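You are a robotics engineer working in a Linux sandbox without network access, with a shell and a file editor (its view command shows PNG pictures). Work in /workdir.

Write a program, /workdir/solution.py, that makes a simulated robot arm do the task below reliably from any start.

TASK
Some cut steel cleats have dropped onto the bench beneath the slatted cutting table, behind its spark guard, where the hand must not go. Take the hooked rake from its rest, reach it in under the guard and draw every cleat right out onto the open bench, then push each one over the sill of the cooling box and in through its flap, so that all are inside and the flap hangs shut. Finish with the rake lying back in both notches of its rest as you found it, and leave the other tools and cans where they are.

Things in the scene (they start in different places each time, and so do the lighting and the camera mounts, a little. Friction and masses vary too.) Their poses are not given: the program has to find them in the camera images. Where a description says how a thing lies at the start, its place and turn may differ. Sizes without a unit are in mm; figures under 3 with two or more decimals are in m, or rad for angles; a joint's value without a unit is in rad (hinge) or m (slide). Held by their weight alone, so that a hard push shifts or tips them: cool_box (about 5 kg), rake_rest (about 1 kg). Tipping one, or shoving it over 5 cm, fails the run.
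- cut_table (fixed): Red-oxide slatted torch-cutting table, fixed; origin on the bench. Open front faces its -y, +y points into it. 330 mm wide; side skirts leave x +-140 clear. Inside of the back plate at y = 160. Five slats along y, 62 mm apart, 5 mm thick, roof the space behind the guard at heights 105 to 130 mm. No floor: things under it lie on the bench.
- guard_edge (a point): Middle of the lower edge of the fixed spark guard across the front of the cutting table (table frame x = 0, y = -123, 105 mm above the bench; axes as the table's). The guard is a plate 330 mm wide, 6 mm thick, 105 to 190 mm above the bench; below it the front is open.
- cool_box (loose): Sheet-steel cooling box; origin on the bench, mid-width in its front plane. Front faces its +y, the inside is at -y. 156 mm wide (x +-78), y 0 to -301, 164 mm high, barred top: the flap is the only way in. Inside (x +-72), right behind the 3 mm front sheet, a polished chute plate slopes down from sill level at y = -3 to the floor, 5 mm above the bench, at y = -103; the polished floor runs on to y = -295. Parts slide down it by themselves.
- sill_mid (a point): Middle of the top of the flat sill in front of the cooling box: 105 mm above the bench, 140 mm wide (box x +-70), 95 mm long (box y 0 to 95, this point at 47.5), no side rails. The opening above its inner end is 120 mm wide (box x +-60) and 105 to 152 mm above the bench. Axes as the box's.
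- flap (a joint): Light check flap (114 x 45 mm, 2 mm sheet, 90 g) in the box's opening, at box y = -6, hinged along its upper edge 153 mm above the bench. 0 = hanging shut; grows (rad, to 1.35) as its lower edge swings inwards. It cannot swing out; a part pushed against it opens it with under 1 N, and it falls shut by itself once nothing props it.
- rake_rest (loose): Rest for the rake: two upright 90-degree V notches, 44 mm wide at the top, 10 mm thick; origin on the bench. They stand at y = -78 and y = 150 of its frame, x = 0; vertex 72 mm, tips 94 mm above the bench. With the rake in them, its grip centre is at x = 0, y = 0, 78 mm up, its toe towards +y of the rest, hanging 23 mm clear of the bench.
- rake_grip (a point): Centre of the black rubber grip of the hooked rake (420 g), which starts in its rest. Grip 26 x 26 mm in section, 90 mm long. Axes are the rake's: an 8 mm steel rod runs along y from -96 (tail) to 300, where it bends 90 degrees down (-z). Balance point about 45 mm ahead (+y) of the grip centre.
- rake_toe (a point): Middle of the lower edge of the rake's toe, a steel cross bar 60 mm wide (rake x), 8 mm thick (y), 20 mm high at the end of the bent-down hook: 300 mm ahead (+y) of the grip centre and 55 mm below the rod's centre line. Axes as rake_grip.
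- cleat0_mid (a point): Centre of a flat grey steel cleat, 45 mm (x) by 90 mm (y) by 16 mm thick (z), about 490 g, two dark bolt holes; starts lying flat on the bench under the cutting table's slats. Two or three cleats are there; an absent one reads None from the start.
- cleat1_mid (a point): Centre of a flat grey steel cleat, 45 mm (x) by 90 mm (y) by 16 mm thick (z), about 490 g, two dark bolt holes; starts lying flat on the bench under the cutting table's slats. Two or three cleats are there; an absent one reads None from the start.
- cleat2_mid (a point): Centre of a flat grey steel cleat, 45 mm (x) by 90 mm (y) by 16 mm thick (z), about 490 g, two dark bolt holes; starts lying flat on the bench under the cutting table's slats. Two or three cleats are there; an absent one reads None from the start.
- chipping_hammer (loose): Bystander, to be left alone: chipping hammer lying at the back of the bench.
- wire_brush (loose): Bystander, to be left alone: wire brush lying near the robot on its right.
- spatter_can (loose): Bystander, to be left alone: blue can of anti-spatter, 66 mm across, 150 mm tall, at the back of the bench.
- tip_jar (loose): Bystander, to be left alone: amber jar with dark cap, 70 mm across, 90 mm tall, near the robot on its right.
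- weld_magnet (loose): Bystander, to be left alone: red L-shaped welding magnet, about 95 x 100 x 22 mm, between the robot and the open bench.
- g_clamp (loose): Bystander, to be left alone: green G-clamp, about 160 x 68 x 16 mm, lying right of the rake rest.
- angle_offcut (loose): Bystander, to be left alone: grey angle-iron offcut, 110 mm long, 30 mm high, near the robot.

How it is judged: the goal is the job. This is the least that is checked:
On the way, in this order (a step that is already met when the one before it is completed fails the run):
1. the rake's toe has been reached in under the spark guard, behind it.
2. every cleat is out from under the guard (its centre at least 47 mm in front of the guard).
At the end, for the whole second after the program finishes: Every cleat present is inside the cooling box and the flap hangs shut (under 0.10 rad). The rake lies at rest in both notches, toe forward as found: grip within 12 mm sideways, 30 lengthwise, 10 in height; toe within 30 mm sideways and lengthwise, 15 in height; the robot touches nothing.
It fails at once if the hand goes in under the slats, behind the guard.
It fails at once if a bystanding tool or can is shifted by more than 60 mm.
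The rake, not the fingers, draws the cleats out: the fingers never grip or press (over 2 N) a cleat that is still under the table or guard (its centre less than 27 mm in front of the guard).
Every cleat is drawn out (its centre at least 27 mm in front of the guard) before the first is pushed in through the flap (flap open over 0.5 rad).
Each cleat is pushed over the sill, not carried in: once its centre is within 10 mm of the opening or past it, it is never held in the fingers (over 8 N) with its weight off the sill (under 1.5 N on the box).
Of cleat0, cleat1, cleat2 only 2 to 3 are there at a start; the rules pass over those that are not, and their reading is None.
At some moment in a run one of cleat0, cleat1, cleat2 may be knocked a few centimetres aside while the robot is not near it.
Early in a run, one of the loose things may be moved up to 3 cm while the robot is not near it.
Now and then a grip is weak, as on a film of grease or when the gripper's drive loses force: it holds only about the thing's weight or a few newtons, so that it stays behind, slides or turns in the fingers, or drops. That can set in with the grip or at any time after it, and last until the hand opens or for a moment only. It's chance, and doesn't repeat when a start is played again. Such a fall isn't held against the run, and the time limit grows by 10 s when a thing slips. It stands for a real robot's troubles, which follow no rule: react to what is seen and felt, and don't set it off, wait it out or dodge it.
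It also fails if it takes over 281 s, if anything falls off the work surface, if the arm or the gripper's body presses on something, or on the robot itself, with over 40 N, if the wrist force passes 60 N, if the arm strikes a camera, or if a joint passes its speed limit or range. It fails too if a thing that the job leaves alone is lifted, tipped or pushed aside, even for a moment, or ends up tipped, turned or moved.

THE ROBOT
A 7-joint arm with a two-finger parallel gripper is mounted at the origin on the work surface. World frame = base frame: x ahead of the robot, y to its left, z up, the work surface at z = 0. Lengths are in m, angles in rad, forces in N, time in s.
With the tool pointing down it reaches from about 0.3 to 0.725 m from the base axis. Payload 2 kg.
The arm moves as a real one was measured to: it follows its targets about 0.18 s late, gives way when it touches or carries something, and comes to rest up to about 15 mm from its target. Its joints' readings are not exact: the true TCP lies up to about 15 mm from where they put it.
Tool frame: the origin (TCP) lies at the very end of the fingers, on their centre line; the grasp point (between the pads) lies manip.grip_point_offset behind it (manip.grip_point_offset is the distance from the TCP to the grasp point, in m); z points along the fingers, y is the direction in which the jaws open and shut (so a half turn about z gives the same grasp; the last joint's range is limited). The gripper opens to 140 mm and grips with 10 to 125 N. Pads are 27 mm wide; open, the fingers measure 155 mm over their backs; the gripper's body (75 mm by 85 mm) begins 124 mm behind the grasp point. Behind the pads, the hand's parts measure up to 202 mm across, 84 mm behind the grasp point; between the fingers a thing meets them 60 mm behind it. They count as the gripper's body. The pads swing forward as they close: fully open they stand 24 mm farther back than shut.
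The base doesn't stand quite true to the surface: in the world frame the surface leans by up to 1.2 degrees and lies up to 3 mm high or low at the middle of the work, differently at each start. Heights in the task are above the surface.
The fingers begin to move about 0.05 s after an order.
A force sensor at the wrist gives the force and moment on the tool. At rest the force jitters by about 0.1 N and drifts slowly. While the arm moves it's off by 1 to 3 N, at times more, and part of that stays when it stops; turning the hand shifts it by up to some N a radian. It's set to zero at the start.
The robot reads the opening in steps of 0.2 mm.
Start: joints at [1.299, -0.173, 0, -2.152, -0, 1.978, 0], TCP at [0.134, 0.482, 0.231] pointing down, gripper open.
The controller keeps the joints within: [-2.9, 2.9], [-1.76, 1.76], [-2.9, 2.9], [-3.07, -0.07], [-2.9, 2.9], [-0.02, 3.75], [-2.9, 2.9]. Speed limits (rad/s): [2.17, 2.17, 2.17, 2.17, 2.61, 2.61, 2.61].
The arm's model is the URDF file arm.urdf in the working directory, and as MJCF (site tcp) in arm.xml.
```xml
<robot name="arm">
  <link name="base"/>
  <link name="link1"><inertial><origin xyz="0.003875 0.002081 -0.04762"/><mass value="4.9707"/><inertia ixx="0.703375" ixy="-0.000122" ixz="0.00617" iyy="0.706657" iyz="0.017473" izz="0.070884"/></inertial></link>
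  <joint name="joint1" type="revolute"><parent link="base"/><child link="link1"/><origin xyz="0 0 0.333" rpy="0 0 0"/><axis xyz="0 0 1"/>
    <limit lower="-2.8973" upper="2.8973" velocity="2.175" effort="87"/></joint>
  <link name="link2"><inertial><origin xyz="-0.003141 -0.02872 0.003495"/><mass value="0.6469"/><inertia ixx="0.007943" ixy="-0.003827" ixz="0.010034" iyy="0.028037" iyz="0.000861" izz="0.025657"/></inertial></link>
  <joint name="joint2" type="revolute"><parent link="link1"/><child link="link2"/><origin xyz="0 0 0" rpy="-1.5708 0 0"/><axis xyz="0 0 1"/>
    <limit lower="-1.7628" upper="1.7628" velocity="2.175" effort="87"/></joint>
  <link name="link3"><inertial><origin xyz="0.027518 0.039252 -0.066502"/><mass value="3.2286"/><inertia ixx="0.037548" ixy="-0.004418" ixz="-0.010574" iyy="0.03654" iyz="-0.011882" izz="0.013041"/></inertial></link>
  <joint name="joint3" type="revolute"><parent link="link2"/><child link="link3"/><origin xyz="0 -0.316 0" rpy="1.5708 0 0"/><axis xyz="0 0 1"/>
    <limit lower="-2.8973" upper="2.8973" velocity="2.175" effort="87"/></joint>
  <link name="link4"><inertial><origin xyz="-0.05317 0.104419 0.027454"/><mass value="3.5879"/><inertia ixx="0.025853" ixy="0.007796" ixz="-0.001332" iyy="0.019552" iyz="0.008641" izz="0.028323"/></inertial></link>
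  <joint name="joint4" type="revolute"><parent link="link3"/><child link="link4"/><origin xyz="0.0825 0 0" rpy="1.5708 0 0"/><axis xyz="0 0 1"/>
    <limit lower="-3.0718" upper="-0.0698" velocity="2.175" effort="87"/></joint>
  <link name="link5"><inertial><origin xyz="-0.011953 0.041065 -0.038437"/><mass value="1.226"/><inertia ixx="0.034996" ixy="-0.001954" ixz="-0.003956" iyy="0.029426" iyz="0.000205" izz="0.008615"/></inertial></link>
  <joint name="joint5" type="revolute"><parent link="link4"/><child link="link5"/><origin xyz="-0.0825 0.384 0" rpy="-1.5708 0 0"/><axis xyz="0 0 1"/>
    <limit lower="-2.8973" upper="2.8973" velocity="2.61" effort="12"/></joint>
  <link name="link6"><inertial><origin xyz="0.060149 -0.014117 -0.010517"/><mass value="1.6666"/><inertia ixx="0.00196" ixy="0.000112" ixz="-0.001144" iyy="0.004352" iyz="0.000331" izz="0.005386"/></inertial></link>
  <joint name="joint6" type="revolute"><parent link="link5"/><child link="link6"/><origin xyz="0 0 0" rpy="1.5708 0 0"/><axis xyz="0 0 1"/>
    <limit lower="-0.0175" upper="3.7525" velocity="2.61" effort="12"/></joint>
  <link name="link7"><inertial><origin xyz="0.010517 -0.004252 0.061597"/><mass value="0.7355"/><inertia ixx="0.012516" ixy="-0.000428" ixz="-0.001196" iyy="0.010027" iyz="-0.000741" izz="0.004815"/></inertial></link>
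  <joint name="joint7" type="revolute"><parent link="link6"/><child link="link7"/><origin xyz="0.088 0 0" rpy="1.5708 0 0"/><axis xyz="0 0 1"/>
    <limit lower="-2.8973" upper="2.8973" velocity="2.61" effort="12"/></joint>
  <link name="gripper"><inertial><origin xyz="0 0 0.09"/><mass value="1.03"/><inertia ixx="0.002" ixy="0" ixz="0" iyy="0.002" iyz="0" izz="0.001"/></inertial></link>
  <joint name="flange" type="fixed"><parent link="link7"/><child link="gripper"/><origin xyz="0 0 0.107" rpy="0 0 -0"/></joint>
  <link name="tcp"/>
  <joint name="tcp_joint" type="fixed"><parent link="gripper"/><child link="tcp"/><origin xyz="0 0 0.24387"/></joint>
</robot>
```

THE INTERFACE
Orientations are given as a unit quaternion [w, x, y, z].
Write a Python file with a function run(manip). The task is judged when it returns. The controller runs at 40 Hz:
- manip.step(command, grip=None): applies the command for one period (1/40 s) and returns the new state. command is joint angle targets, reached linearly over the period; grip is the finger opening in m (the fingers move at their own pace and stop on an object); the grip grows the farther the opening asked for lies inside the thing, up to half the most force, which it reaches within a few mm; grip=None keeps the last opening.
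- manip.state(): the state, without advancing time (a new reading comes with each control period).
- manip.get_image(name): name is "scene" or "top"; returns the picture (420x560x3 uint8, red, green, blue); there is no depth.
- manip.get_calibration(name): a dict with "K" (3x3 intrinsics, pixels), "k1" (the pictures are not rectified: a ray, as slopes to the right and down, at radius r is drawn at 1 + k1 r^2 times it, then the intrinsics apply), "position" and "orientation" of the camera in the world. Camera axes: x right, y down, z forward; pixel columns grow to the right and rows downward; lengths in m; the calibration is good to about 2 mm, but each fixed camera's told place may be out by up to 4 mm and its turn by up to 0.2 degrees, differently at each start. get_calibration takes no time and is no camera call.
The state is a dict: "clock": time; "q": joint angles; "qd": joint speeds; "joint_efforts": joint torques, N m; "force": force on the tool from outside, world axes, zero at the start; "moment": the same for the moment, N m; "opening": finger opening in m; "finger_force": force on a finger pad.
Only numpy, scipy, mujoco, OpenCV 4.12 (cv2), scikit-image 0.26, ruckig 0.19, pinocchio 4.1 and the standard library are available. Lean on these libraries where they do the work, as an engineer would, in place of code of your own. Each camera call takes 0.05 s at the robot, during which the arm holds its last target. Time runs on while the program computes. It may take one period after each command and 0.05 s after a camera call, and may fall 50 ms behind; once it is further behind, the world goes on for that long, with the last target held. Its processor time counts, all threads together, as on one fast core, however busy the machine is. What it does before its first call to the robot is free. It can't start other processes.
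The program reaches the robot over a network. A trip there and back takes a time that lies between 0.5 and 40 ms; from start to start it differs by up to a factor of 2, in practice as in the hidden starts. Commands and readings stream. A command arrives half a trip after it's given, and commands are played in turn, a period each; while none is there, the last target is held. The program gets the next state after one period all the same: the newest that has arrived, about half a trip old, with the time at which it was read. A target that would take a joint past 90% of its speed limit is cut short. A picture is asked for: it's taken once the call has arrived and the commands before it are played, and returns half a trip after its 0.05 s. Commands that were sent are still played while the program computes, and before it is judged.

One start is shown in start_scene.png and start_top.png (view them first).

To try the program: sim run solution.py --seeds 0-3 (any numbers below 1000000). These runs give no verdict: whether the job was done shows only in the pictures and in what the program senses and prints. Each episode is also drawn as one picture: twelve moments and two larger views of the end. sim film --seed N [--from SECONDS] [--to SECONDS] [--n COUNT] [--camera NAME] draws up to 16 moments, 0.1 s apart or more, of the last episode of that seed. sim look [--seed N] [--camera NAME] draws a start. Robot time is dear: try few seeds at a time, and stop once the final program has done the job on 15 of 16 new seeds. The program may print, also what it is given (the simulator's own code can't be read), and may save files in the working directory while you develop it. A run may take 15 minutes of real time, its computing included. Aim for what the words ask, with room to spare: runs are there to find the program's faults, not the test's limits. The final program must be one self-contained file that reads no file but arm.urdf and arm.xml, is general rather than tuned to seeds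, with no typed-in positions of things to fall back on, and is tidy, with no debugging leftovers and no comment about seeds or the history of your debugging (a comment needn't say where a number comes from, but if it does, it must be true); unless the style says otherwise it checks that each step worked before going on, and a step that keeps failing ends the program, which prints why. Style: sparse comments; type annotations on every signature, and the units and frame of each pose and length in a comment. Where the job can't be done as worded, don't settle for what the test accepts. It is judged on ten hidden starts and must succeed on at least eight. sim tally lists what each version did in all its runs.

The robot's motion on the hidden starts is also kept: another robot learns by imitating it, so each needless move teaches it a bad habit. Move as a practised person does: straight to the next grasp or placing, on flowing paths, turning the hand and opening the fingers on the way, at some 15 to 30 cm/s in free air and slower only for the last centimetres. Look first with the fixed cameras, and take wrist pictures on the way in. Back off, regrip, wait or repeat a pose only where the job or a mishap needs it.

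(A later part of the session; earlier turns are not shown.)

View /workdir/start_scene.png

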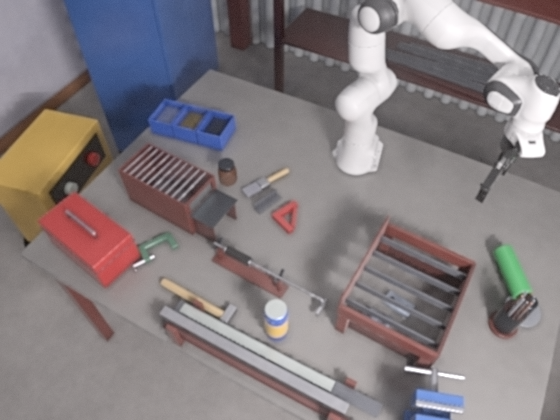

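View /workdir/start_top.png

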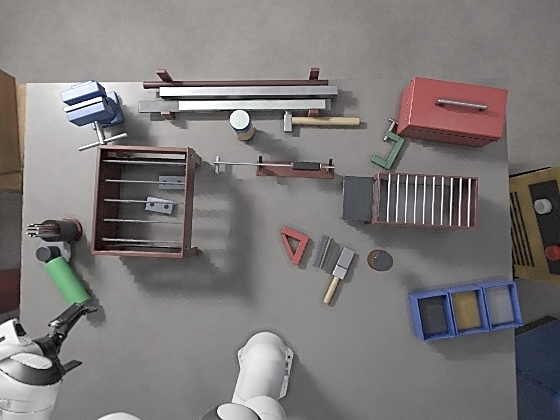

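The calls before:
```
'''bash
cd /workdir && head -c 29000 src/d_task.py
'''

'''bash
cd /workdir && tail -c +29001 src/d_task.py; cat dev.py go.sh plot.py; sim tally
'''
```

```text


# ---------------------------------------------------------------- the job

FAST, CARRY, CAREFUL, CREEP = 0.28, 0.2, 0.12, 0.035  # m/s
HAND_DOWN = np.array([[0, 1, 0, 0], [1, 0, 0, 0], [0, 0, -1, 0], [0, 0, 0, 1.0]])  # tool in a thing's frame
RAKE_GRASP = pose((0, 0.028, -0.016)) @ HAND_DOWN  # tool in the rake's frame, close to its balance point
TOE = pose((0, 0.3, -0.055))  # in the rake's frame
SEATED = pose((0, 0, 0.078))  # rake in the rest's frame
GUARD_Y = -0.123  # table frame
RAKE_WEIGHT, CLEAT_WEIGHT = 4.1, 4.8
TOE_CLEAR = 0.03  # toe height that passes over the cleats with the rod still under the guard
CARRIED = 0.073  # toe height at which the rod passes over the rest's notches
ENTRY = 0.04  # how far in front of the guard the toe changes lanes
OUT = 0.065  # how far in front of the guard a cleat's centre must lie for the hand to take it
SILL = 0.105
ON_SILL = 0.056  # box y at which a cleat's centre is set down
RAKE_POINTS = np.vstack([np.linspace((0, -0.096, 0), (0, 0.304, 0), 41), corners(STEEL[2:])[0], corners(GRIP)[0]])
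CLEAT_POINTS = np.array([(x, y, 0.008) for x in np.linspace(-0.0225, 0.0225, 3) for y in np.linspace(-0.045, 0.045, 7)])

Obstacle = tuple[Array, Array, float]  # pose, boxes, and the clearance wanted (m)


class Mishap(Exception):
    """A step went wrong in a way that another try may mend."""


def toe_pose(xy: Array, height: float, heading: float, pitch: float) -> Array:
    """Pose of the toe; `pitch` raises the handle."""
    return flat(xy[0], xy[1], heading, height) @ pose(rotvec=(-pitch, 0, 0))


def ahead(heading: float) -> Array:
    return np.array([-np.sin(heading), np.cos(heading)])


def raised(frame: Array, height: float) -> Array:
    return pose((0, 0, height)) @ frame


def apart(frame: Array, others: Iterable[Array], gap: float = 0.035) -> bool:
    return all(np.linalg.norm((frame - other)[:2, 3]) > gap for other in others)


def hand_points(opening: float) -> Array:
    """Points on the hand's surface, tool frame."""
    boxes = np.vstack(finger_boxes(opening))
    return np.vstack([corners(boxes), corners(boxes[:2] * [0, 0, 1, 1, 1, 1])]).reshape(-1, 3)


def sweep(frames: Sequence[Array], points: Array, steps: int = 5) -> Array:
    """The points (given in the moving frame) at several places between each frame and the next."""
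    placed = np.array([apply(frame, points) for frame in frames])
    return np.linspace(placed[:-1], placed[1:], steps).reshape(-1, 3)


def risk(points: Array, obstacles: Sequence[Obstacle]) -> float:
    """Zero if the points keep every wanted clearance, and 1 for each 5 mm short, squared."""
    total = 0.0
    for frame, boxes, wanted in obstacles:
        local = apply(inv(frame), points)
        near = ((local > boxes[:, 0::2].min(0) - wanted) & (local < boxes[:, 1::2].max(0) + wanted)).all(1)
        short = 0.0
        for box in boxes if near.any() else ():
            out = np.maximum(box[0::2] - local[near], local[near] - box[1::2])
            out = out[(out < wanted).all(1)]
            gap = np.linalg.norm(np.maximum(out, 0), axis=1) + np.minimum(out.max(1), 0)
            short = np.max(wanted - gap, initial=short)
        total += (short / 0.005) ** 2
    return total


def cheapest[T](options: Sequence[tuple[float, T]], danger: Callable[[T], float]) -> tuple[float, T]:
    """The option with the least sum of its own cost and its danger."""
    best = (np.inf, options[0][1])
    for cost, option in sorted(options, key=lambda o: o[0]):
        if cost >= 0.75 * best[0] - 0.03:
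            break
        best = min(best, (cost + danger(option), option), key=lambda o: o[0])
    return best


@dataclass
class Stroke:
    """Toe poses for drawing one cleat out, and where the cleat will then lie."""
    reach: list[Array]  # from the entry, over the cleat, to above the bench behind it
    draw: list[Array]  # from the bench behind the cleat to the open bench
    leave: Array
    result: Array


class Job:
    def __init__(self, manip: Any) -> None:
        self.manip = manip
        self.arm = Arm(manip)
        top, scene = (View(Camera.told(manip.get_calibration(name)), manip.get_image(name))
                      for name in ("top", "scene"))
        self.arm.base, (self.table, self.box, self.rest) = survey(top, scene)
        self.cameras = {"top": top.camera, "scene": scene.camera}
        for view in (top, scene):
            self.sight_fingers(view, 9)
        self.magnet: list[Obstacle] = []
        self.sight_magnet(top)
        self.drawn: list[Array] = []  # cleats out in the open
        self.cleats = self.cleats_by_table(top)  # cleats still to be drawn
        self.count = len(self.cleats)
        if not 2 <= self.count <= 3:
            raise Failure(f"{self.count} cleats seen under the table")
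        self.start_view = top
        self.hold: Array | None = None  # pose of the rake in the tool frame
        self.hold_known = False  # True once it has been seen, or if the rake came from its notches
        self.roll = 0.0  # of the rake about its rod, from upright
        self.unloaded = np.zeros(6)  # wrist reading with an empty hand

    # ------------------------------------------------------------ looking

    def look(self, name: str) -> View:
        view = View(self.cameras[name], self.manip.get_image(name))
        self.arm.state = self.manip.state()
        return view.without(self.arm.hulls())

    def open_bench(self, view: View) -> View:
        return view.without([apply(self.table, corners(TABLE)).reshape(-1, 3), *apply(self.box, corners(BOX))])

    def between(self, radius: float) -> tuple[float, float, float, float]:
        """The region midway between the guard and the sill."""
        return around((self.table @ pose((0, GUARD_Y, 0)) + self.box @ pose((0, 0.095, 0))) / 2, radius)

    def depth(self, point: Array) -> float:
        """How far behind the guard a point lies."""
        return float(apply(inv(self.table), [point[0], point[1], 0])[1] - GUARD_Y)

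    def sight_fingers(self, view: View, reach: float) -> None:
        pixel = find_fingers(view, self.arm.tool(), self.arm.state["opening"], reach)
        if pixel is not None:
            self.arm.learn(lambda tool: view.camera.project(tool[:3, 3]), pixel, 0.4)

    def sight_magnet(self, view: View) -> None:
        view = self.open_bench(view).without(apply(self.rest, corners(REST * [1.3, 1.3, 1.1, 1.1, 1, 1])))
        found = find_magnet(view, self.between(0.26))
        if found is not None:
            self.magnet = [(np.eye(4), found, 0.015)]

    def relocate(self, view: View, frame: Array, template: Sequence[Patch], height: float,
                 shape: Array, others: Array | None, fine: tuple[str, int]) -> Array:
        """Pose of a loose fixture that may have been shifted; unchanged unless it is clearly elsewhere."""

        def refine(start: Array) -> tuple[float, Array]:
            target = Target(view, Outline.of(shape, start, view.camera, others=others),
                            lambda x: (start @ flat(*x), view.camera), ("rust", -1), fine)
            x, support = fit([target], np.array([0.004, 0.004, 0.03]), (3, 2.5, 1.25))
            return float(support[0]), start @ flat(*x)
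        support, near = refine(frame)
        guess = search(view, template, height, around(frame, 0.045), yaw_of(frame) + np.linspace(-0.2, 0.2, 9), 0.006)[0][1]
        if np.linalg.norm((guess - near)[:2, 3]) > 0.008 or support < 0.5:
            other_support, other = refine(guess)
            if other_support > support:
                support, near = other_support, other
        print("  reloc", len(shape), round(support, 2), ((near - frame)[:2, 3] * 1000).round(1), round(yaw_of(near) - yaw_of(frame), 3))
        moved = np.abs(apply(near, corners(shape)) - apply(frame, corners(shape))).max()
        return near if support > 0.4 and moved > 0.004 else frame

    def sight_rest(self, scene: View) -> None:
        self.rest = self.relocate(scene, self.rest, REST_LOOK, 0.008, REST, REST_ABOVE, ("rust", -1))

    def sight_box(self, scene: View) -> None:
        self.box = self.relocate(scene, self.box, BOX_LOOK, 0.164, BOX, None, ("light", 0))

    def cleats_by_table(self, top: View) -> list[Array]:
        """Cleats under the table or only just out from it."""
        top = top.without(apply(self.table, corners(np.vstack([TABLE, SLATS]))))
        found = find_cleats(top, CLEAT_LOOK, around(self.table @ pose((0, -0.07, 0)), 0.2), 5, 0.45)
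        print("  table", np.array(find_cleats.dbg))
        return [cleat for cleat in found if self.depth(cleat[:3, 3]) > -OUT and apart(cleat, self.drawn, 0.045)
                and abs(apply(inv(self.table), cleat[:3, 3])[0]) < 0.13]

    def sight_drawn(self, scene: View, least: float = 0.045) -> None:
        """Updates the cleats `least` or more in front of the guard; one that the hand hides is taken to lie where it did."""
        region = around(self.table @ pose((0, GUARD_Y - 0.08, 0)), 0.17)
        seen = [cleat for cleat in find_drilled(self.open_bench(scene), region, 0.12) if self.depth(cleat[:3, 3]) < -least]
        print("  drawn", find_drilled.dbg)
        hidden = [cleat for cleat in self.drawn if self.depth(cleat[:3, 3]) < -0.24
                  or sample(scene.clear, scene.camera.project(apply(cleat, CLEAT_POINTS))).mean() < 0.85]
        self.drawn = hidden + [cleat for cleat in seen if apart(cleat, hidden, 0.045)]

    def cleat_on_sill(self, view: View) -> list[Array]:
        sill = apply(self.box, corners(np.array([[-0.064, 0.064, 0.002, 0.09, SILL, SILL]])))
        only_sill = copy(view)
        only_sill.clear = view.clear - view.without(sill).clear
        found = find_cleats(only_sill, SILL_LOOK, around(self.box @ pose((0, 0.045, 0)), 0.055), 1, 0.3, SILL)
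        print("  on sill", np.array(find_cleats.dbg), [(hole_contrast(view, c), apply(inv(self.box), c[:3, 3])) for c in found])
        return found

    def search_everywhere(self) -> None:
        """Stands aside and looks for cleats on the sill, on the whole bench and under the table."""
        self.step_aside()
        top = self.look("top")
        self.sight_box(self.look("scene"))
        region = self.between(0.3)
        bench = self.open_bench(top)
        self.drawn = self.cleat_on_sill(top) + [c for c in find_drilled(bench, region, 0.3) if self.depth(c[:3, 3]) < -0.05]
        print("  everywhere", find_drilled.dbg)
        self.cleats = self.cleats_by_table(top)
        if not self.drawn and not self.cleats:  # one may have landed with its holes hidden
            lookalikes = find_cleats(self.open_bench(self.start_view), CLEAT_LOOK, region, 6, 0.3)
            self.drawn = [c for c in find_cleats(bench, CLEAT_LOOK, region, 6, 0.5) if apart(c, lookalikes, 0.06)]

    def obstacles(self) -> list[Obstacle]:
        return [(self.table, TABLE, 0.012), (self.rest, np.vstack([REST, NOTCHES]), 0.02),
                (self.box, SOLID_BOX, 0.022), *self.magnet]

    # ------------------------------------------------------------ the hand

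    def bumped(self) -> bool:
        return bool(np.linalg.norm(self.arm.felt()[:3] - self.unloaded[:3]) > 14)

    def travel(self, legs: Sequence[Leg]) -> None:
        """Moves the empty hand and stops."""
        if self.arm.move(legs, until=self.bumped) or self.arm.settle(self.bumped):
            self.arm.move([(raised(self.arm.goal(), 0.04), CAREFUL)])
            raise Mishap("the hand ran into something")

    def set_fingers(self, opening: float, seconds: float) -> None:
        for self.arm.grip in np.linspace(self.arm.state["opening"], opening, round(seconds / PERIOD) + 1)[1:]:
            self.arm.wait(PERIOD)

    def grasp(self, width: float) -> bool:
        """Closes on something `width` across; False, with the fingers open again, if no firm grip is had."""
        arm = self.arm
        opening = arm.grip
        for _ in range(2):
            arm.pressing = True
            self.set_fingers(width - 0.015, 0.35)
            firm = arm.wait(0.5, lambda: arm.state["finger_force"] > 25)
            arm.wait(0.075)
            arm.pressing = False
            if firm and self.gripping(width):
                return True
            self.release(opening)
        return False

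    def gripping(self, width: float) -> bool:
        return bool(-0.009 < self.arm.state["opening"] - width < 0.008)

    def release(self, opening: float) -> None:
        self.arm.load = np.zeros(4)
        self.hold = None
        self.set_fingers(opening, 0.2)
        self.arm.wait(0.5, lambda: self.arm.state["opening"] > opening - 0.004)

    def lower(self, frame: Array, carried: Array, touched: Callable[[], bool], beyond: float = 0.015) -> bool:
        """Lowers `carried` to `frame`, or a little beyond, until it touches; slow only at the end."""
        arm = self.arm
        near = raised(frame, 0.012)
        felt = (arm.goal() @ carried)[2, 3] > near[2, 3] and arm.move([(near, CAREFUL)], carried, touched)
        felt = felt or arm.move([(raised(frame, -beyond), CREEP)], carried, touched) or arm.settle(touched)
        return felt

    def pushed_up(self) -> bool:
        return bool(self.arm.rise()[2] > 3)

    # ------------------------------------------------------------ the rake

    def toe_offset(self) -> Array:
        """Pose in the tool frame that the toe has, or would have if the rake were upright."""
        return self.hold @ pose(rotvec=(0, -self.roll, 0)) @ TOE

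    def toe(self) -> Array:
        return self.arm.tool() @ self.toe_offset()

    def rake_danger(self, toes: Sequence[Array], obstacles: Sequence[Obstacle]) -> float:
        hand = hand_points(0.026)
        hold = inv(RAKE_GRASP) if self.hold is None else self.hold
        offset = hold @ pose(rotvec=(0, -self.roll, 0)) @ TOE
        return risk(sweep(toes, apply(inv(offset), np.vstack([apply(hold, RAKE_POINTS), hand]))), obstacles)

    def rake_lost(self) -> bool:
        return not self.gripping(0.026)

    def carry_rake(self, legs: Sequence[Leg], stop: bool = True, snagged: Callable[[], bool] | None = None) -> None:
        def trouble() -> bool:
            return self.rake_lost() or self.bumped() or bool(snagged and snagged())
        if self.arm.move(legs, self.toe_offset(), trouble) or (stop and self.arm.settle(trouble)):
            raise Mishap("the rake slipped" if self.rake_lost() else "the rake caught on something")

    def check_hold(self, top: View, scene: View) -> None:
        """Compares the rake in the pictures with where the hand should have it."""
        tool = self.arm.tool()
        expected = tool @ self.hold
        sigma = (0.002, 0.012, 0.005, 0.08, 0.01, 0.01) if abs(self.roll) < 0.7 else (0.005, 0.012, 0.002, 0.01, 0.01, 0.08)

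        def shift(frame: Array) -> float:
            return float(np.linalg.norm((frame @ TOE - expected @ TOE)[:3, 3]))
        score, seen = track_rake((top, scene), expected, sigma, 0.028)
        print("  hold", round(score, 2), ((seen @ TOE - expected @ TOE)[:3, 3] * 1000).round(1))
        if shift(seen) > 0.013 or score < 0.25:
            in_place, near = track_rake((top, scene), expected, (0.002, 0.003, 0.002, 0.01, 0.01, 0.01), 0.028)
            if in_place < max(score - 0.025, 0.25) or shift(near) > 0.013:
                self.hold = inv(tool) @ seen
                if self.hold_known or score < 0.25 or shift(seen) > 0.03 or (seen @ TOE)[2, 3] < 0.01:
                    raise Mishap("the rake shifted in the fingers")
        elif abs(slide := (inv(expected) @ seen)[1, 3]) > 0.006:
            self.hold = self.hold @ pose((0, 0.7 * slide, 0))
        self.hold_known = True

    def plan_regrasp(self, rake: Array) -> tuple[Array, float]:
        """Tool pose in the rake's frame, and opening, that keep the fingers off what the rake lies among."""
        options = [(30 * (0.028 - along) + 20 * (0.065 - opening), (pose((0, along, -0.011)) @ HAND_DOWN, opening))
                   for along, opening in product((0.028, 0.0, -0.025), (0.065, 0.045))]
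        obstacles = [(f, b, 0.006) for f, b, _ in self.obstacles()] + [(cleat, CLEAT, 0.006) for cleat in self.drawn]
        return cheapest(options, lambda option: risk(apply(rake @ option[0], hand_points(option[1])), obstacles))[1]

    def take_rake(self, rake: Array, seated: bool) -> None:
        """Grasps the rake lying at `rake` and lifts it clear."""
        arm = self.arm

        def upright(frame: Array) -> Array:
            return flat(*frame[:2, 3], yaw_of(frame), frame[2, 3]) @ pose(rotvec=(np.arcsin(frame[2, 1]), 0, 0))

        grasp, arm.grip = (RAKE_GRASP, 0.07) if seated else self.plan_regrasp(upright(rake))
        hover = upright(rake) @ pose((-0.035, 0.05, 0.08)) @ RAKE_GRASP  # the fingers show against the bench here
        self.travel(self.flight(hover))
        scene = self.look("scene")
        self.sight_fingers(scene, 3.5)
        if seated:
            self.sight_magnet(scene)
            before = self.rest
            self.sight_rest(scene)
            rake = track_rake([scene], self.rest @ inv(before) @ rake, (0.002, 0.005, 0.0003, 0.001, 0.001, 0.004))[1]
        tool = upright(rake) @ grasp
        tool[2, 3] = max(tool[2, 3], 0.005)
        self.travel([(raised(tool, 0.055), CARRY), (tool, CAREFUL)])
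        self.unloaded = arm.felt()
        if not self.grasp(0.026):
            raise Mishap("no firm grip on the rake")
        arm.learn(lambda frame: apply(inv(upright(rake)), frame[:3, 3])[:1], np.zeros(1), 0.0012)
        self.roll = np.round(rotvec_of(inv(upright(rake)) @ rake)[1] / (np.pi / 2)) * np.pi / 2
        held = inv(upright(rake)) @ arm.tool()
        self.hold = inv(pose((0, *held[1:3, 3]), (rotvec_of(held @ HAND_DOWN)[0], 0, 0)) @ HAND_DOWN) @ pose(rotvec=(0, self.roll, 0))
        arm.load = np.r_[RAKE_WEIGHT, apply(self.hold, (0, 0.045, -0.009))]
        self.hold_known = seated
        print("  grasp", (held[:3, 3] * 1000).round(1))
        toe = self.toe()
        if abs(apply(inv(self.table), toe[:3, 3])[0]) < 0.16 and self.depth(toe[:3, 3]) > -0.025:
            self.withdraw()
            return
        self.carry_rake([(toe_pose(toe[:2, 3], CARRIED, yaw_of(toe), 0), CAREFUL)], stop=False)
        if arm.felt(5)[2] - self.unloaded[2] > -0.5 * RAKE_WEIGHT:
            arm.halt()
            raise Mishap("the rake stayed behind")

    def flight(self, hover: Array) -> list[Leg]:
        """Legs that take the empty hand to `hover`, rising only as far as what lies between needs."""
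        start = self.arm.goal()
        hand = hand_points(max(self.arm.grip, self.arm.state["opening"]))
        solids = [(self.table, SOLID_TABLE, 0.03), (self.box, SOLID_BOX, 0.02), (self.rest, SOLID_REST, 0.02),
                  (np.eye(4), np.array([[-1, 1, -1, 1, -1, 0.03]]), 0.0)]
        options = [(0.0, [hover])]
        for height, first, second in product((0.08, 0.14, 0.19, 0.24, 0.27), (0, 0.3), (0.7, 1)):
            vias = []
            for share in (first, second):
                via = pose(rotvec=share * rotvec_of(hover @ inv(start))) @ start
                via[:3, 3] = start[:3, 3] + share * (hover - start)[:3, 3]
                via[2, 3] = max(via[2, 3], height)
                vias.append(via)
            length = np.linalg.norm(np.diff([f[:3, 3] for f in (start, *vias, hover)], axis=0), axis=1).sum()
            options.append((0.01 + 20 * (length - np.linalg.norm((hover - start)[:3, 3])), [*vias, hover]))

        def danger(frames: list[Array]) -> float:
            return risk(sweep([start, *frames], hand, 10)[2 * len(hand):], solids)
        return [(frame, FAST) for frame in cheapest(options, danger)[1]]

    def entry_at(self, xy: Array, heading: float, pitch: float, height: float = TOE_CLEAR) -> Array:
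        """Toe pose in front of the guard, on the line through `xy` with this heading."""
        back = (self.depth(xy) + ENTRY) / np.cos(heading - yaw_of(self.table))
        return toe_pose(xy - back * ahead(heading), height, heading, pitch)

    def withdraw(self) -> None:
        """Lifts the toe over the cleats and brings it out in front of the guard."""
        toe = self.toe()
        xy, heading = toe[:2, 3], yaw_of(toe)
        height = TOE_CLEAR if self.roll == 0 else 0.008
        lifted = toe_pose(xy, height, heading, 0.02)
        options = [(abs(turn) * 5 + pitch, [lifted, self.entry_at(xy, heading + turn, pitch, height)])
                   for turn in np.linspace(-0.3, 0.3, 7) for pitch in (0.02, 0.13, 0.2)]
        path = cheapest(options, lambda toes: self.rake_danger(toes, self.obstacles()))[1]
        self.carry_rake([(toe, CAREFUL) for toe in path], stop=False)

    def crossing(self, over_rest: Array, low: Array) -> list[Array]:
        """Toe poses between one above the rest and one low by the guard, both left out."""
        options = []
        for back, share, lift in product((0, 0.025, 0.05, 0.075, -0.03), (None, 0.5, 1), (0, 0.04)):
            vias = [raised(over_rest @ pose((-0.3 * abs(back), -back, 0)), lift)] if back or lift else []
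            if share:
                high = toe_pose(low[:2, 3], over_rest[2, 3] + lift, yaw_of(low), 0.02)
                first = vias[0] if vias else over_rest
                via = pose(rotvec=share * rotvec_of(high @ inv(first))) @ first
                via[:3, 3] = first[:3, 3] + share * (high - first)[:3, 3]
                vias.append(via)
            options.append((10 * abs(back) + 20 * lift + 0.3 * (share or 0), vias))
        obstacles = [(frame, boxes, max(wanted, 0.018)) for frame, boxes, wanted in self.obstacles()]
        return cheapest(options, lambda vias: self.rake_danger([over_rest, *vias, low], obstacles))[1]

    def plan_stroke(self, cleat: Array, others: Sequence[Array]) -> tuple[float, Stroke]:
        """The straightest stroke that keeps the rake and the cleat clear of everything else."""
        facing = yaw_of(self.table)
        lie = facing + wrap(yaw_of(cleat) - facing, np.pi / 2)
        lengthwise = abs(wrap(lie - yaw_of(cleat), np.pi)) < 0.8
        half = 0.045 if lengthwise else 0.0225
        outline = apply(cleat, CLEAT_POINTS)[:, :2]
        face = cleat[:2, 3] + half * ahead(lie)
        options = []
        for heading, follow, side, pitch, out in product(facing + np.linspace(-0.3, 0.3, 13), (0, 0.6), (0, -0.01, 0.01),
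                                                         (0.04, 0.21), (0.095, 0.078)):
            hook_heading = heading + np.clip(follow * (lie - heading), -0.25, 0.25)
            line = ahead(hook_heading)
            hook = face + side * ahead(hook_heading - np.pi / 2)
            hook = hook + (((outline - hook) @ line).max() + 0.016) * line
            cost = (8 * (heading - facing) ** 2 + 60 * max(0, abs(lie - hook_heading) - 0.2) ** 2 + 3 * abs(hook_heading - heading)
                    + 30 * abs(side) + 0.3 * pitch + 40 * (0.095 - out))
            options.append((cost, (hook, hook_heading, heading, side, pitch, out)))

        def build(hook: Array, hook_heading: float, heading: float, side: float, pitch: float, out: float) -> Stroke:
            def at(depth: float) -> Array:
                return hook - (self.depth(hook) - depth) / np.cos(heading - facing) * ahead(heading)
            inside, end = min(0.06, self.depth(hook) - 0.01), half + 0.004 - out
            level = 0.02 if self.depth(hook) > 0.06 else 0.6 * pitch
            result = at(-out) - side * ahead(heading - np.pi / 2)
            return Stroke([toe_pose(at(min(-ENTRY, inside)), TOE_CLEAR, heading, 0.6 * pitch),
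                           toe_pose(at(inside), TOE_CLEAR, (heading + hook_heading) / 2, level),
                           toe_pose(hook, TOE_CLEAR, hook_heading, level)],
                          [toe_pose(hook, 0, hook_heading, level),
                           toe_pose(at(inside), 0, (heading + hook_heading) / 2, max(level, 0.4 * pitch)),
                           toe_pose(at(end), 0, heading, pitch)],
                          toe_pose(at(end + 0.005), TOE_CLEAR, heading, 0.6 * pitch),
                          flat(*result, heading + (0 if lengthwise else np.pi / 2)))

        obstacles = self.obstacles()
        bar = np.linspace((-0.03, 0, 0.008), (0.03, 0, 0.008), 5)

        def danger(option: tuple) -> float:
            stroke = build(*option)
            radius = np.linalg.norm(apply(stroke.draw[-1], (0, -0.27, 0))[:2])
            return (self.rake_danger(stroke.reach + stroke.draw, obstacles) + (max(0, 0.32 - radius) / 0.02) ** 2
                    + risk(sweep(stroke.draw, bar, 8), [(other, CLEAT, 0.008) for other in others])
                    + 0.5 * risk(sweep([cleat, stroke.result], CLEAT_POINTS * [0.9, 0.9, 1], 8), [(other, CLEAT, 0.006) for other in others])
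                    + 0.1 * risk(apply(stroke.result, CLEAT_POINTS), [(other, CLEAT, 0.045) for other in others])
                    + risk(apply(stroke.result, CLEAT_POINTS), [(f, b, 0.03) for f, b, _ in obstacles[1:]]))
        cost, option = cheapest(options, danger)
        return cost, build(*option)

    def next_stroke(self) -> Stroke:
        """A stroke for the nearest cleat, or for another if that one is hemmed in."""
        here = (self.arm.goal() @ self.toe_offset())[:2, 3]
        facing = yaw_of(self.table)
        plans = []
        for cleat in sorted(self.cleats, key=lambda c: np.linalg.norm(self.entry_at(c[:2, 3], facing, 0)[:2, 3] - here)):
            plans.append(self.plan_stroke(cleat, [other for other in self.cleats + self.drawn if other is not cleat]))
            if plans[-1][0] < 4:
                break
        cost, stroke = min(plans, key=lambda plan: plan[0])
        print("  stroke", round(cost, 2), [round(yaw_of(f) - yaw_of(self.table), 2) for f in stroke.draw], round(stroke.draw[-1][2, 1], 2))
        return stroke

    def draw(self, stroke: Stroke) -> None:
        arm = self.arm
        sideways = stroke.draw[0][:3, 0]
        hanging = arm.felt()[3:] @ sideways

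        def snagged() -> bool:
            moments = np.array(arm.wrenches)[-13:, 3:] @ sideways - hanging
            return bool(moments.max() < -0.2 or moments[-2:].mean() < -0.8)
        self.carry_rake([(stroke.reach[0], CARRY)] + [(toe, 0.8 * CARRY) for toe in stroke.reach[1:]], False, snagged)
        arm.wait(0.15)
        for further in (0.0, 0.012):
            hook = stroke.draw[0] @ pose((0, further, 0))
            if further:
                self.carry_rake([(raised(stroke.draw[0], 0.026), CAREFUL), (raised(hook, 0.026), CAREFUL)])
            if not self.lower(hook, self.toe_offset(), lambda: arm.rise()[3:] @ sideways > 0.35):
                raise Mishap("the rake gave way in the fingers")
            floor = self.toe()[2, 3]
            print("  toe touch", round(floor * 1000, 1))
            if floor < 0.011:
                self.carry_rake([(raised(toe, floor + 0.002), CAREFUL) for toe in stroke.draw], stop=False)
                arm.wait(0.3)
                self.carry_rake([(raised(stroke.leave, floor), CAREFUL)])
                return
        self.withdraw()
        arm.settle()

    def rake_out(self) -> None:
        """With the rake in hand, draws out every cleat that the hand cannot take where it lies."""
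        if self.cleats:
            entry = self.next_stroke().reach[0]
            here = self.arm.goal() @ self.toe_offset()
            vias = self.crossing(here, entry) if here[2, 3] > 0.06 else []
            self.carry_rake([(toe, CARRY) for toe in (*vias, entry)])
        else:
            self.arm.settle()
        for strokes in range(2 * self.count + 2):
            top, scene = self.look("top"), self.look("scene")
            self.check_hold(top, scene)
            self.sight_drawn(scene, OUT)
            self.cleats = self.cleats_by_table(top)
            if strokes == 0 or not self.cleats:
                self.sight_rest(scene)
                self.sight_box(scene)
            if not self.cleats:
                return
            self.draw(self.next_stroke())
        raise Failure("a cleat will not come out from under the guard")

    def stow_rake(self) -> Array:
        """Lays the rake in its notches and lets go; returns where it is then seen."""
        seat = self.rest @ SEATED @ TOE
        over = raised(seat, CARRIED - seat[2, 3])
        vias = self.crossing(over, self.arm.goal() @ self.toe_offset())[::-1]
        self.carry_rake([(toe, CARRY) for toe in (*vias, over)], stop=False)
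        self.lower(seat, self.toe_offset(), self.pushed_up, 0.012)
        print("  stow", ((self.toe() - seat)[:3, 3] * 1000).round(1))
        self.release(0.07)
        rake = self.rise_and_see_seated()
        if rake is None:
            raise Mishap("the rake is not in its notches")
        return rake

    def rise_and_see_seated(self) -> Array | None:
        """Lifts the open hand; returns the rake's pose if it then lies in the notches."""
        self.travel([(raised(self.arm.goal(), 0.065), CARRY)])
        scene = self.look("scene"
```

```text
)
        self.sight_rest(scene)
        self.sight_drawn(scene)
        score, rake = track_rake([scene], self.rest @ SEATED, (0.002, 0.01, 0.001, 0.005, 0.01, 0.005))
        print("  seated", round(score, 2), ((inv(self.rest @ SEATED) @ rake)[:3, 3] * 1000).round(1))
        return rake if score > 0.4 else None

    def put_rake_down(self) -> None:
        """Lays a rake that is still between the fingers on what is below it, and opens them."""
        arm = self.arm
        if self.hold is not None and not self.rake_lost():
            toe = self.toe()
            place = self.rest @ SEATED @ TOE
            if not apart(toe @ inv(TOE), [self.rest], 0.02):
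                self.lower(place, self.toe_offset(), self.pushed_up, 0.0)
            else:
                lying = [(3 * abs(turn) + 10 * on, toe_pose(toe[:2, 3] + on * ahead(yaw_of(toe)), 0, yaw_of(toe) + turn, -0.12))
                         for turn in np.linspace(-0.4, 0.4, 9) for on in (0, 0.03, 0.06)]
                table, *rest = self.obstacles()
                obstacles = [table] + [(frame, boxes, 0.035) for frame, boxes, _ in rest]
                place = cheapest(lying, lambda low: self.rake_danger([raised(low, 0.03), low], obstacles))[1]
                tool = place @ inv(self.toe_offset())
                tool[2, 3] = max(tool[2, 3], 0.006)
                arm.move([(raised(tool, np.clip(arm.goal()[2, 3] - tool[2, 3], 0, 0.04)), CAREFUL)], until=self.bumped)
                self.lower(tool, NO_OFFSET, self.pushed_up, 0.0)
        self.release(0.06)

    def find_fallen_rake(self) -> tuple[Array, bool]:
        """Pose of the rake, and whether it lies in its notches."""
        if not apart(self.arm.goal(), [self.rest], 0.07) and (rake := self.rise_and_see_seated()) is not None:
            return rake, True
        near = self.arm.goal() @ inv(RAKE_GRASP)
        self.step_aside()
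        top, scene = self.look("top"), self.look("scene")
        self.sight_rest(top)
        score, rake = track_rake((top, scene), self.rest @ SEATED, (0.002, 0.012, 0.002, 0.005, 0.1, 0.005))
        if score > 0.6:
            return rake, True
        fixtures = [*apply(self.table, corners(np.vstack([TABLE, SLATS]))), *apply(self.box, corners(BOX))]
        score, rake = find_rake(top.without(fixtures), scene.without(fixtures), near)
        print("  fallen", round(score, 2), rake[:3, 3], rotvec_of(rake))
        if score < 0.42:
            raise Failure("cannot find the rake")
        return rake, False

    def step_aside(self) -> None:
        """Takes the hand over the box, where it hides nothing on the open bench."""
        self.arm.move([(raised(self.arm.goal(), 0.04), CARRY)])
        aside = self.box @ pose((0, -0.1, 0.21)) @ HAND_DOWN
        aside[:2, 3] *= min(1.0, 0.65 / np.linalg.norm(aside[:2, 3]))
        self.travel(self.flight(aside))

    def use_rake(self) -> None:
        rake, seated, lost = self.rest @ SEATED, True, False
        for _ in range(6):
            try:
                if lost:
                    self.put_rake_down()
                    rake, seated = self.find_fallen_rake()
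                lost = False
                self.take_rake(rake, seated)
                upright = self.roll == 0
                if upright:
                    self.rake_out()
                else:
                    self.arm.settle()
                    self.check_hold(self.look("top"), self.look("scene"))
                rake, seated, self.roll = self.stow_rake(), True, 0.0  # in the notches it swings toe down
                if upright and abs(apply(inv(self.rest), rake[:3, 3])[1]) < 0.016:
                    return
            except Mishap as mishap:
                print(f"{mishap}; taking it up again")
                lost = True
        raise Failure("the rake cannot be kept in hand")

    # ------------------------------------------------------------ the cleats

    def plan_grasp(self, cleat: Array) -> tuple[float, tuple[Array, float]]:
        """Cost, tool pose and finger opening for taking a cleat across its width."""
        yaw = wrap(yaw_of(cleat) + 0.45, np.pi) - 0.45  # within the last joint's range
        centre = flat(*cleat[:2, 3], yaw, cleat[2, 3])
        options = [(60 * (0.07 - opening) + 40 * abs(along) + 100 * abs(side) + 4 * abs(lean),
                    (centre @ pose((side * (opening - 0.053) / 0.017, along, 0.003), (lean, 0, 0)) @ HAND_DOWN, opening))
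                   for opening, along, side, lean in product((0.07, 0.058), (0, -0.014, 0.014, -0.028, 0.028), (0, -0.008, 0.008), (0, 0.2, -0.2))]
        obstacles = [(other, CLEAT, 0.007) for other in self.drawn if other is not cleat]
        obstacles += [(f, b, 0.012) for f, b, _ in self.obstacles()]
        return cheapest(options, lambda option: risk(apply(option[0], hand_points(option[1])), obstacles))

    def cleat_lost(self) -> bool:
        return not self.gripping(0.045)

    def choose_cleat(self) -> Array:
        """The cleat easiest to grasp; of equally easy ones, the farthest from the scene camera."""
        eye = self.cameras["scene"].eye
        return min(self.drawn, key=lambda cleat: self.plan_grasp(cleat)[0] - 0.5 * np.linalg.norm(cleat[:3, 3] - eye) - 100 * cleat[2, 3])

    def touch_down(self, tool: Array, floor: float) -> float:
        """Lowers the open hand until the fingers' ends touch; returns how far above `floor` they did."""
        arm = self.arm
        target = tool.copy()
        target[2, 3] = floor - pad_setback(arm.grip)
        if not self.lower(target, NO_OFFSET, self.pushed_up):
            return -np.inf
        return float(arm.tool()[2, 3] + pad_setback(arm.state["opening"]) - 0.0135 * abs(tool[2, 0]) - floor)

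    def part_cleats(self, cleat: Array) -> None:
        """Drags a cleat away from its nearest neighbour with the fingers' ends on its top."""
        arm = self.arm
        neighbour = min((c for c in self.drawn if c is not cleat), key=lambda c: np.linalg.norm((c - cleat)[:2, 3]))
        away = -np.sign(apply(inv(cleat), neighbour[:3, 3])[0]) * cleat[:3, 0]
        tool = flat(*cleat[:2, 3], wrap(yaw_of(cleat) + 0.45, np.pi) - 0.45) @ HAND_DOWN
        arm.grip = 0.012
        self.travel(self.flight(raised(tool, 0.05)))
        self.touch_down(tool, 0.016)
        arm.pressing = True
        pressed = raised(arm.goal(), -0.012)
        arm.move([(pressed, 0.06), (pose(0.04 * away) @ pressed, 0.06)])
        arm.wait(0.3)
        self.travel([(raised(arm.goal(), 0.065), CARRY)])
        arm.pressing = False

    def pick_cleat(self) -> Array | None:
        """Grasps one of the drawn cleats; returns its pose in the tool frame, or None if it had to be freed first."""
        arm = self.arm
        cleat = self.choose_cleat()
        cost, (tool, arm.grip) = self.plan_grasp(cleat)
        hover = raised(tool, 0.05)
        if cleat[2, 3] == 0 and apply(inv(self.box), cleat[:3, 3])[1] > 0.25:
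            hover = pose(-0.06 * self.table[:3, 1]) @ hover  # short of the cleat, so as not to hide it
        self.travel(self.flight(hover))
        scene = self.look("scene")
        self.sight_fingers(scene, 2.5)
        if cleat[2, 3] == 0:
            self.sight_drawn(scene)
            if apart(cleat, self.drawn, 0.08):
                raise Mishap("the cleat is gone")
            before = cleat
            cleat = min(self.drawn, key=lambda other: np.linalg.norm((other - before)[:2, 3]))
            cost, (tool, arm.grip) = self.plan_grasp(cleat)
            print("  pick", round(cost, 2), ((cleat - before)[:2, 3] * 1000).round(1), arm.grip)
        if cost > 4 and not apart(cleat, [c for c in self.drawn if c is not cleat], 0.062):
            self.part_cleats(cleat)
            self.sight_drawn(self.look("scene"))
            return None
        self.sight_box(scene)
        self.unloaded = arm.felt()
        arm.move([(raised(tool, 0.04), CARRY)])
        gap = self.touch_down(tool, cleat[2, 3])
        print("  touch", round(gap * 1000, 1))
        if abs(gap) > 0.011:
            raise Mishap("the fingers did not reach down beside the cleat")
        level = arm.tool()[2, 3] - gap  # true height of the TCP
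        arm.learn(lambda frame: frame[2:3, 3], np.array([level]), 0.001)
        offset = arm.tool()[2, 3] - level
        tool = raised(tool, offset)
        arm.move([(tool, CAREFUL)])
        arm.wait(0.075)
        if not self.grasp(0.045):
            raise Mishap("no firm grip on the cleat")
        self.drawn = [other for other in self.drawn if other is not cleat]
        held = inv(arm.tool()) @ flat(*cleat[:2, 3], yaw_of(tool @ HAND_DOWN), cleat[2, 3] + offset)
        held[1, 3] = 0
        arm.load = np.r_[CLEAT_WEIGHT, held[:3, 3]]
        return held

    def set_on_sill(self, held: Array) -> None:
        arm = self.arm
        start = arm.goal() @ held
        x, y, z = apply(inv(self.box), start[:3, 3])
        place = self.box @ pose((0, ON_SILL, SILL))
        before = self.box @ pose((0, 0.17, SILL + 0.035))
        if z > SILL / 2:
            path = [pose(self.box[:3, 1] * max(0.0, ON_SILL - y)) @ raised(start, 0.015)]
        elif y > 0.3:
            path = [raised(start, 0.04), before]
        else:
            clear = pose(self.box[:3, 1] * max(0.0, 0.17 - y) * (abs(x) < 0.13)) @ raised(start, 0.01)
            path = [clear, raised(clear, SILL + 0.025)]

        def trouble() -> bool:
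            return self.cleat_lost() or self.bumped()
        legs = [(frame, FAST if frame is before else CARRY) for frame in (*path, raised(place, 0.028))]
        arm.move(legs[:1], held, self.cleat_lost)
        landed = not (self.cleat_lost() or arm.move(legs[1:], held, trouble)) and self.lower(place, held, lambda: self.pushed_up() or self.cleat_lost())
        miss = (inv(place) @ arm.tool() @ held)[:3, 3]
        print("  sill", (miss * 1000).round(1))
        landed = landed and not self.cleat_lost() and np.linalg.norm(miss) < 0.012
        self.release(0.06)
        if not landed:
            raise Mishap("the cleat slipped")

    def push_in(self, x: float, y: float, height: float) -> None:
        """Pushes the cleat centred at (x, y) of the box frame through the flap, the fingers' ends at `height`."""
        arm = self.arm

        def at(along: float, lift: float = 0.0) -> Array:
            return self.box @ pose((x, along, height + lift)) @ HAND_DOWN
        for behind in (y + 0.07, y + 0.095):
            arm.move([(at(behind), CAREFUL)])
            arm.wait(0.3)
            arm.grip = 0.022
            if arm.wait(0.4, lambda: arm.state["opening"] < 0.036):
                break
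            self.release(0.06)
        idle, drag = arm.felt(), []

        def jammed() -> bool:
            drag.append((arm.felt()[3:] - idle[3:]) @ self.box[:3, 0])
            return bool(np.linalg.norm(arm.felt()[:3] - self.unloaded[:3]) > 10)
        stuck = arm.move([(at(0.026), 0.1)], until=jammed) or arm.wait(0.4, jammed)
        print("  drag", np.array(drag)[::3].round(2))
        arm.move([(at(0.11, 0.035), CARRY)])
        if stuck:
            raise Mishap("the cleat jammed in the opening")
        if np.sum(np.array(drag) > 0.12) < 10:
            raise Mishap("no cleat was felt on the sill")

    def box_one(self) -> bool:
        """One try at getting a cleat into the box; False if a cleat only had to be freed."""
        for cleat in self.drawn:
            x, y, z = (inv(self.box) @ cleat)[:3, 3]
            turn = wrap(yaw_of(cleat) - yaw_of(self.box), np.pi)
            if z > SILL / 2 and (y < 0.02 or abs(x) + 0.08 * abs(turn) < 0.022):
                self.drawn = [other for other in self.drawn if other is not cleat]
                self.arm.grip = 0.022
                self.arm.move(self.flight(self.box @ pose((x, y + 0.08, SILL + 0.045)) @ HAND_DOWN))
                self.push_in(x - 0.045 * np.sin(turn), y + 0.005, SILL + 0.005)
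                return True
        held = self.pick_cleat()
        if held is None:
            return False
        self.set_on_sill(held)
        self.push_in(0.0, ON_SILL, float(np.clip(self.arm.tool()[2, 3], SILL - 0.002, SILL + 0.007)) + 0.002)
        return True

    def box_cleats(self) -> None:
        inside, unsure = 0, False
        for _ in range(self.count + 6):
            try:
                if inside >= self.count and not unsure:
                    self.arm.settle()
                    scene = self.look("scene")
                    self.sight_drawn(scene)
                    if not self.drawn and not self.cleat_on_sill(scene):
                        return
                    unsure = True
                if unsure or not self.drawn:
                    self.search_everywhere()
                    unsure = False
                    if self.cleats and len(self.drawn) < self.count - inside:
                        self.use_rake()
                    if not self.drawn:
                        if inside < self.count:
                            print(f"only {inside} of {self.count} cleats were felt to go in, but none is seen outside")
                        return
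                inside += self.box_one()
            except Mishap as mishap:
                print(f"{mishap}; looking again")
                unsure = True
        raise Failure("the cleats cannot be got into the box")


SOLID_BOX = np.array([BOX[0], [-0.07, 0.07, 0, 0.095, 0, SILL]])
SOLID_TABLE = np.array([[-0.165, 0.165, -0.126, -0.12, 0, 0.19], [-0.165, 0.165, -0.126, 0.17, 0, 0.152]])
SOLID_REST = np.array([[-0.026, 0.026, -0.1, 0.304, 0, 0.096]])


def run(manip: Any) -> None:
    try:
        job = Job(manip)
        job.use_rake()
        job.box_cleats()
        print("done")
    except Failure as failure:
        print(f"stopped: {failure}")
import sys,pickle,time,traceback,builtins,numpy as np
sys.path.insert(0,"/workdir")
import solution as S
np.set_printoptions(precision=3,suppress=True,linewidth=200,legacy="1.25")
QUIET=("  reloc","  table","  drawn")
class Rec:
    def __init__(s,m): s.m=m;s.log=[];s.pics=[];s.cal={};s.job=None;s.hook=None
    def state(s): return s.m.state()
    def get_calibration(s,n): s.cal[n]=s.m.get_calibration(n);return s.cal[n]
    def get_image(s,n):
        im=s.m.get_image(n);j=s.job
        s.pics.append(dict(n=n,im=im,s=s.m.state(),**(dict(err=j.arm.error.copy(),hold=j.hold,rest=j.rest,box=j.box) if j else {})));return im
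    def step(s,q,g=None):
        if s.hook: g=s.hook(s,g)
        st=s.m.step(q,g);j=s.job
        s.log.append(dict(qc=q,g=g,s=st,plan=j.arm.planned[-2-S.DELAY+1],err=j.arm.error,hold=j.hold));return st
def run(manip,setup=None,limit=3):
    r=Rec(manip);ev=[]
    def pr(*a): t=manip.state()["clock"];ev.append((t,a));(builtins.print("%.1f"%t,*[str(x).replace("np.float64","") for x in a]) if not str(a[0]).startswith(QUIET) else 0);assert sum("again" in str(e[1][0]) for e in ev)<limit
    S.print=pr
    oi=S.Job.__init__
    def init(self,m): oi(self,m);r.job=self
    S.Job.__init__=init
    if setup: setup(r)
    try: S.run(r)
    except BaseException: traceback.print_exc(file=sys.stdout)
    j=r.job
    try: r.get_image('top');r.get_image('scene')
    except BaseException: pass
    pickle.dump(dict(log=r.log,pics=r.pics,cal=r.cal,ev=[(t,str(a)) for t,a in ev],base=j.arm.base,cams={k:c.frame for k,c in j.cameras.items()},table=j.table),open("data/r_%d.pkl"%time.time_ns(),"wb"))

def faults(plan):
    """plan: (method, nth call, delay, kind, duration)"""
    def setup(r):
        act=[]
        for name in {p[0] for p in plan}:
            def mk(name,f,cnt=[0]):
                cnt=[0]
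                def w(self,*a,**k):
                    cnt[0]+=1
                    for p in plan:
                        if p[0]==name and p[1]==cnt[0]: act.append([r.state()["clock"]+p[2],p[3],p[4],None])
                    return f(self,*a,**k)
                return w
            setattr(S.Job,name,mk(name,getattr(S.Job,name)))
        def hook(r,g):
            st=r.state();t=st["clock"]
            for a in act[:]:
                if t>=a[0]:
                    if a[3] is None: a[3]=0.045 if g>0.02 else 0.026;builtins.print("%.1f"%t,"INJECT",a[1])
                    if t>a[0]+a[2] or g>0.05: act.remove(a);continue
                    return a[3]+(0.004 if a[1]=="drop" else -0.0002)
            return g
        r.hook=hook
    return setup
p=${P:-dev.py}
for s in "$@"; do sim run $p --seeds $s | grep -v '^1 run'; for f in data/r_*.pkl; do [ -f $f ] && mv $f data/run$s.pkl; done; done
from util import *
import solution as S,sys
class F:
    def state(s): return dict(q=np.zeros(7),opening=0,force=np.zeros(3),moment=np.zeros(3))
def series(k):
    r=pickle.load(open(f"data/run{k}.pkl","rb"));a=S.Arm(F());a.base=r["base"];L=r["log"]
    t=np.array([l["s"]["clock"] for l in L]);T=np.array([a.tool_at(l["s"]["q"],l["err"]) for l in L]);G=np.array([a.tool_at(l["plan"],l["err"]) for l in L])
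    return r,L,t,T,G
if __name__=="__main__":
  r,L,t,T,G=series(sys.argv[1]);t0,t1=float(sys.argv[2]),float(sys.argv[3])
  toe=np.array([(x@l["hold"]@S.TOE)[2,3] if l["hold"] is not None else np.nan for x,l in zip(T,L)])
  f=np.array([l["s"]["force"] for l in L]);m=np.array([l["s"]["moment"] for l in L])
  P=[("z,toe z mm",np.c_[T[:,2,3],toe]*1000,0,200),("err mm",(T-G)[:,:3,3]*1000,-10,10),("speed",np.linalg.norm(np.gradient(T[:,:3,3],t,axis=0),axis=1)[:,None],0,.4),("F",f,-12,12),("M",m,-1.5,1.5),("open,ff",np.array([[l["s"]["opening"]*1000,l["s"]["finger_force"]] for l in L]),0,100)]
  W,H=1900,240;im=np.full((H*len(P),W,3),255,np.uint8)
  for i,(n,y,lo,hi) in enumerate(P):
    for u in range(5): cv2.line(im,(0,i*H+u*H//4),(W,i*H+u*H//4),(0,0,0) if u==0 else (215,)*3);cv2.putText(im,"%g"%(hi-(hi-lo)*u/4),(0,i*H+u*H//4+12),0,.4,(0,0,0)) if u<4 else 0
    for x in range(int(t0),int(t1)+1): X=int((x-t0)/(t1-t0)*W);cv2.line(im,(X,i*H),(X,i*H+H),(225,)*3);cv2.putText(im,str(x),(X,i*H+H-3),0,.4,(0,0,0))
    cv2.putText(im,n,(50,i*H+14),0,.5,(0,0,0))
    for c in range(y.shape[1]):
        v=np.nan_to_num(y[:,c],nan=lo);p=np.c_[(t-t0)/(t1-t0)*W,i*H+H*(hi-np.clip(v,lo,hi))/(hi-lo)]
        cv2.polylines(im,[p.astype(np.int32)],False,[(220,0,0),(0,150,0),(0,0,255)][c],1,cv2.LINE_AA)
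  save(sys.argv[4] if len(sys.argv)>4 else "a",im)
version 1, grab.py: 1 runs, on seeds 0; peak wrist force 0 N, highest fall 0 mm, largest shift of a thing to be left alone 0 mm
version 2, grab.py: 12 runs, on seeds 0-11; peak wrist force 0 N, highest fall 0 mm, largest shift of a thing to be left alone 0 mm
version 3, exp1.py: 2 runs, on seeds 0-1; peak wrist force 3 N, highest fall 0 mm, largest shift of a thing to be left alone 0 mm
version 4, dev.py: 4 runs, on seeds 0-2,9; peak wrist force 62 N, highest fall 17 mm, largest shift of a thing to be left alone 44 mm
version 5, dev.py: 3 runs, on seeds 0-1,9; peak wrist force 31 N, highest fall 64 mm, largest shift of a thing to be left alone 4 mm
version 6, dev.py: 2 runs, on seeds 1,9; peak wrist force 15 N, highest fall 22 mm, largest shift of a thing to be left alone 0 mm
version 7, fa.py: 3 runs, on seeds 3; peak wrist force 25 N, highest fall 177 mm, largest shift of a thing to be left alone 15 mm
The program as it stands hasn't run.
```

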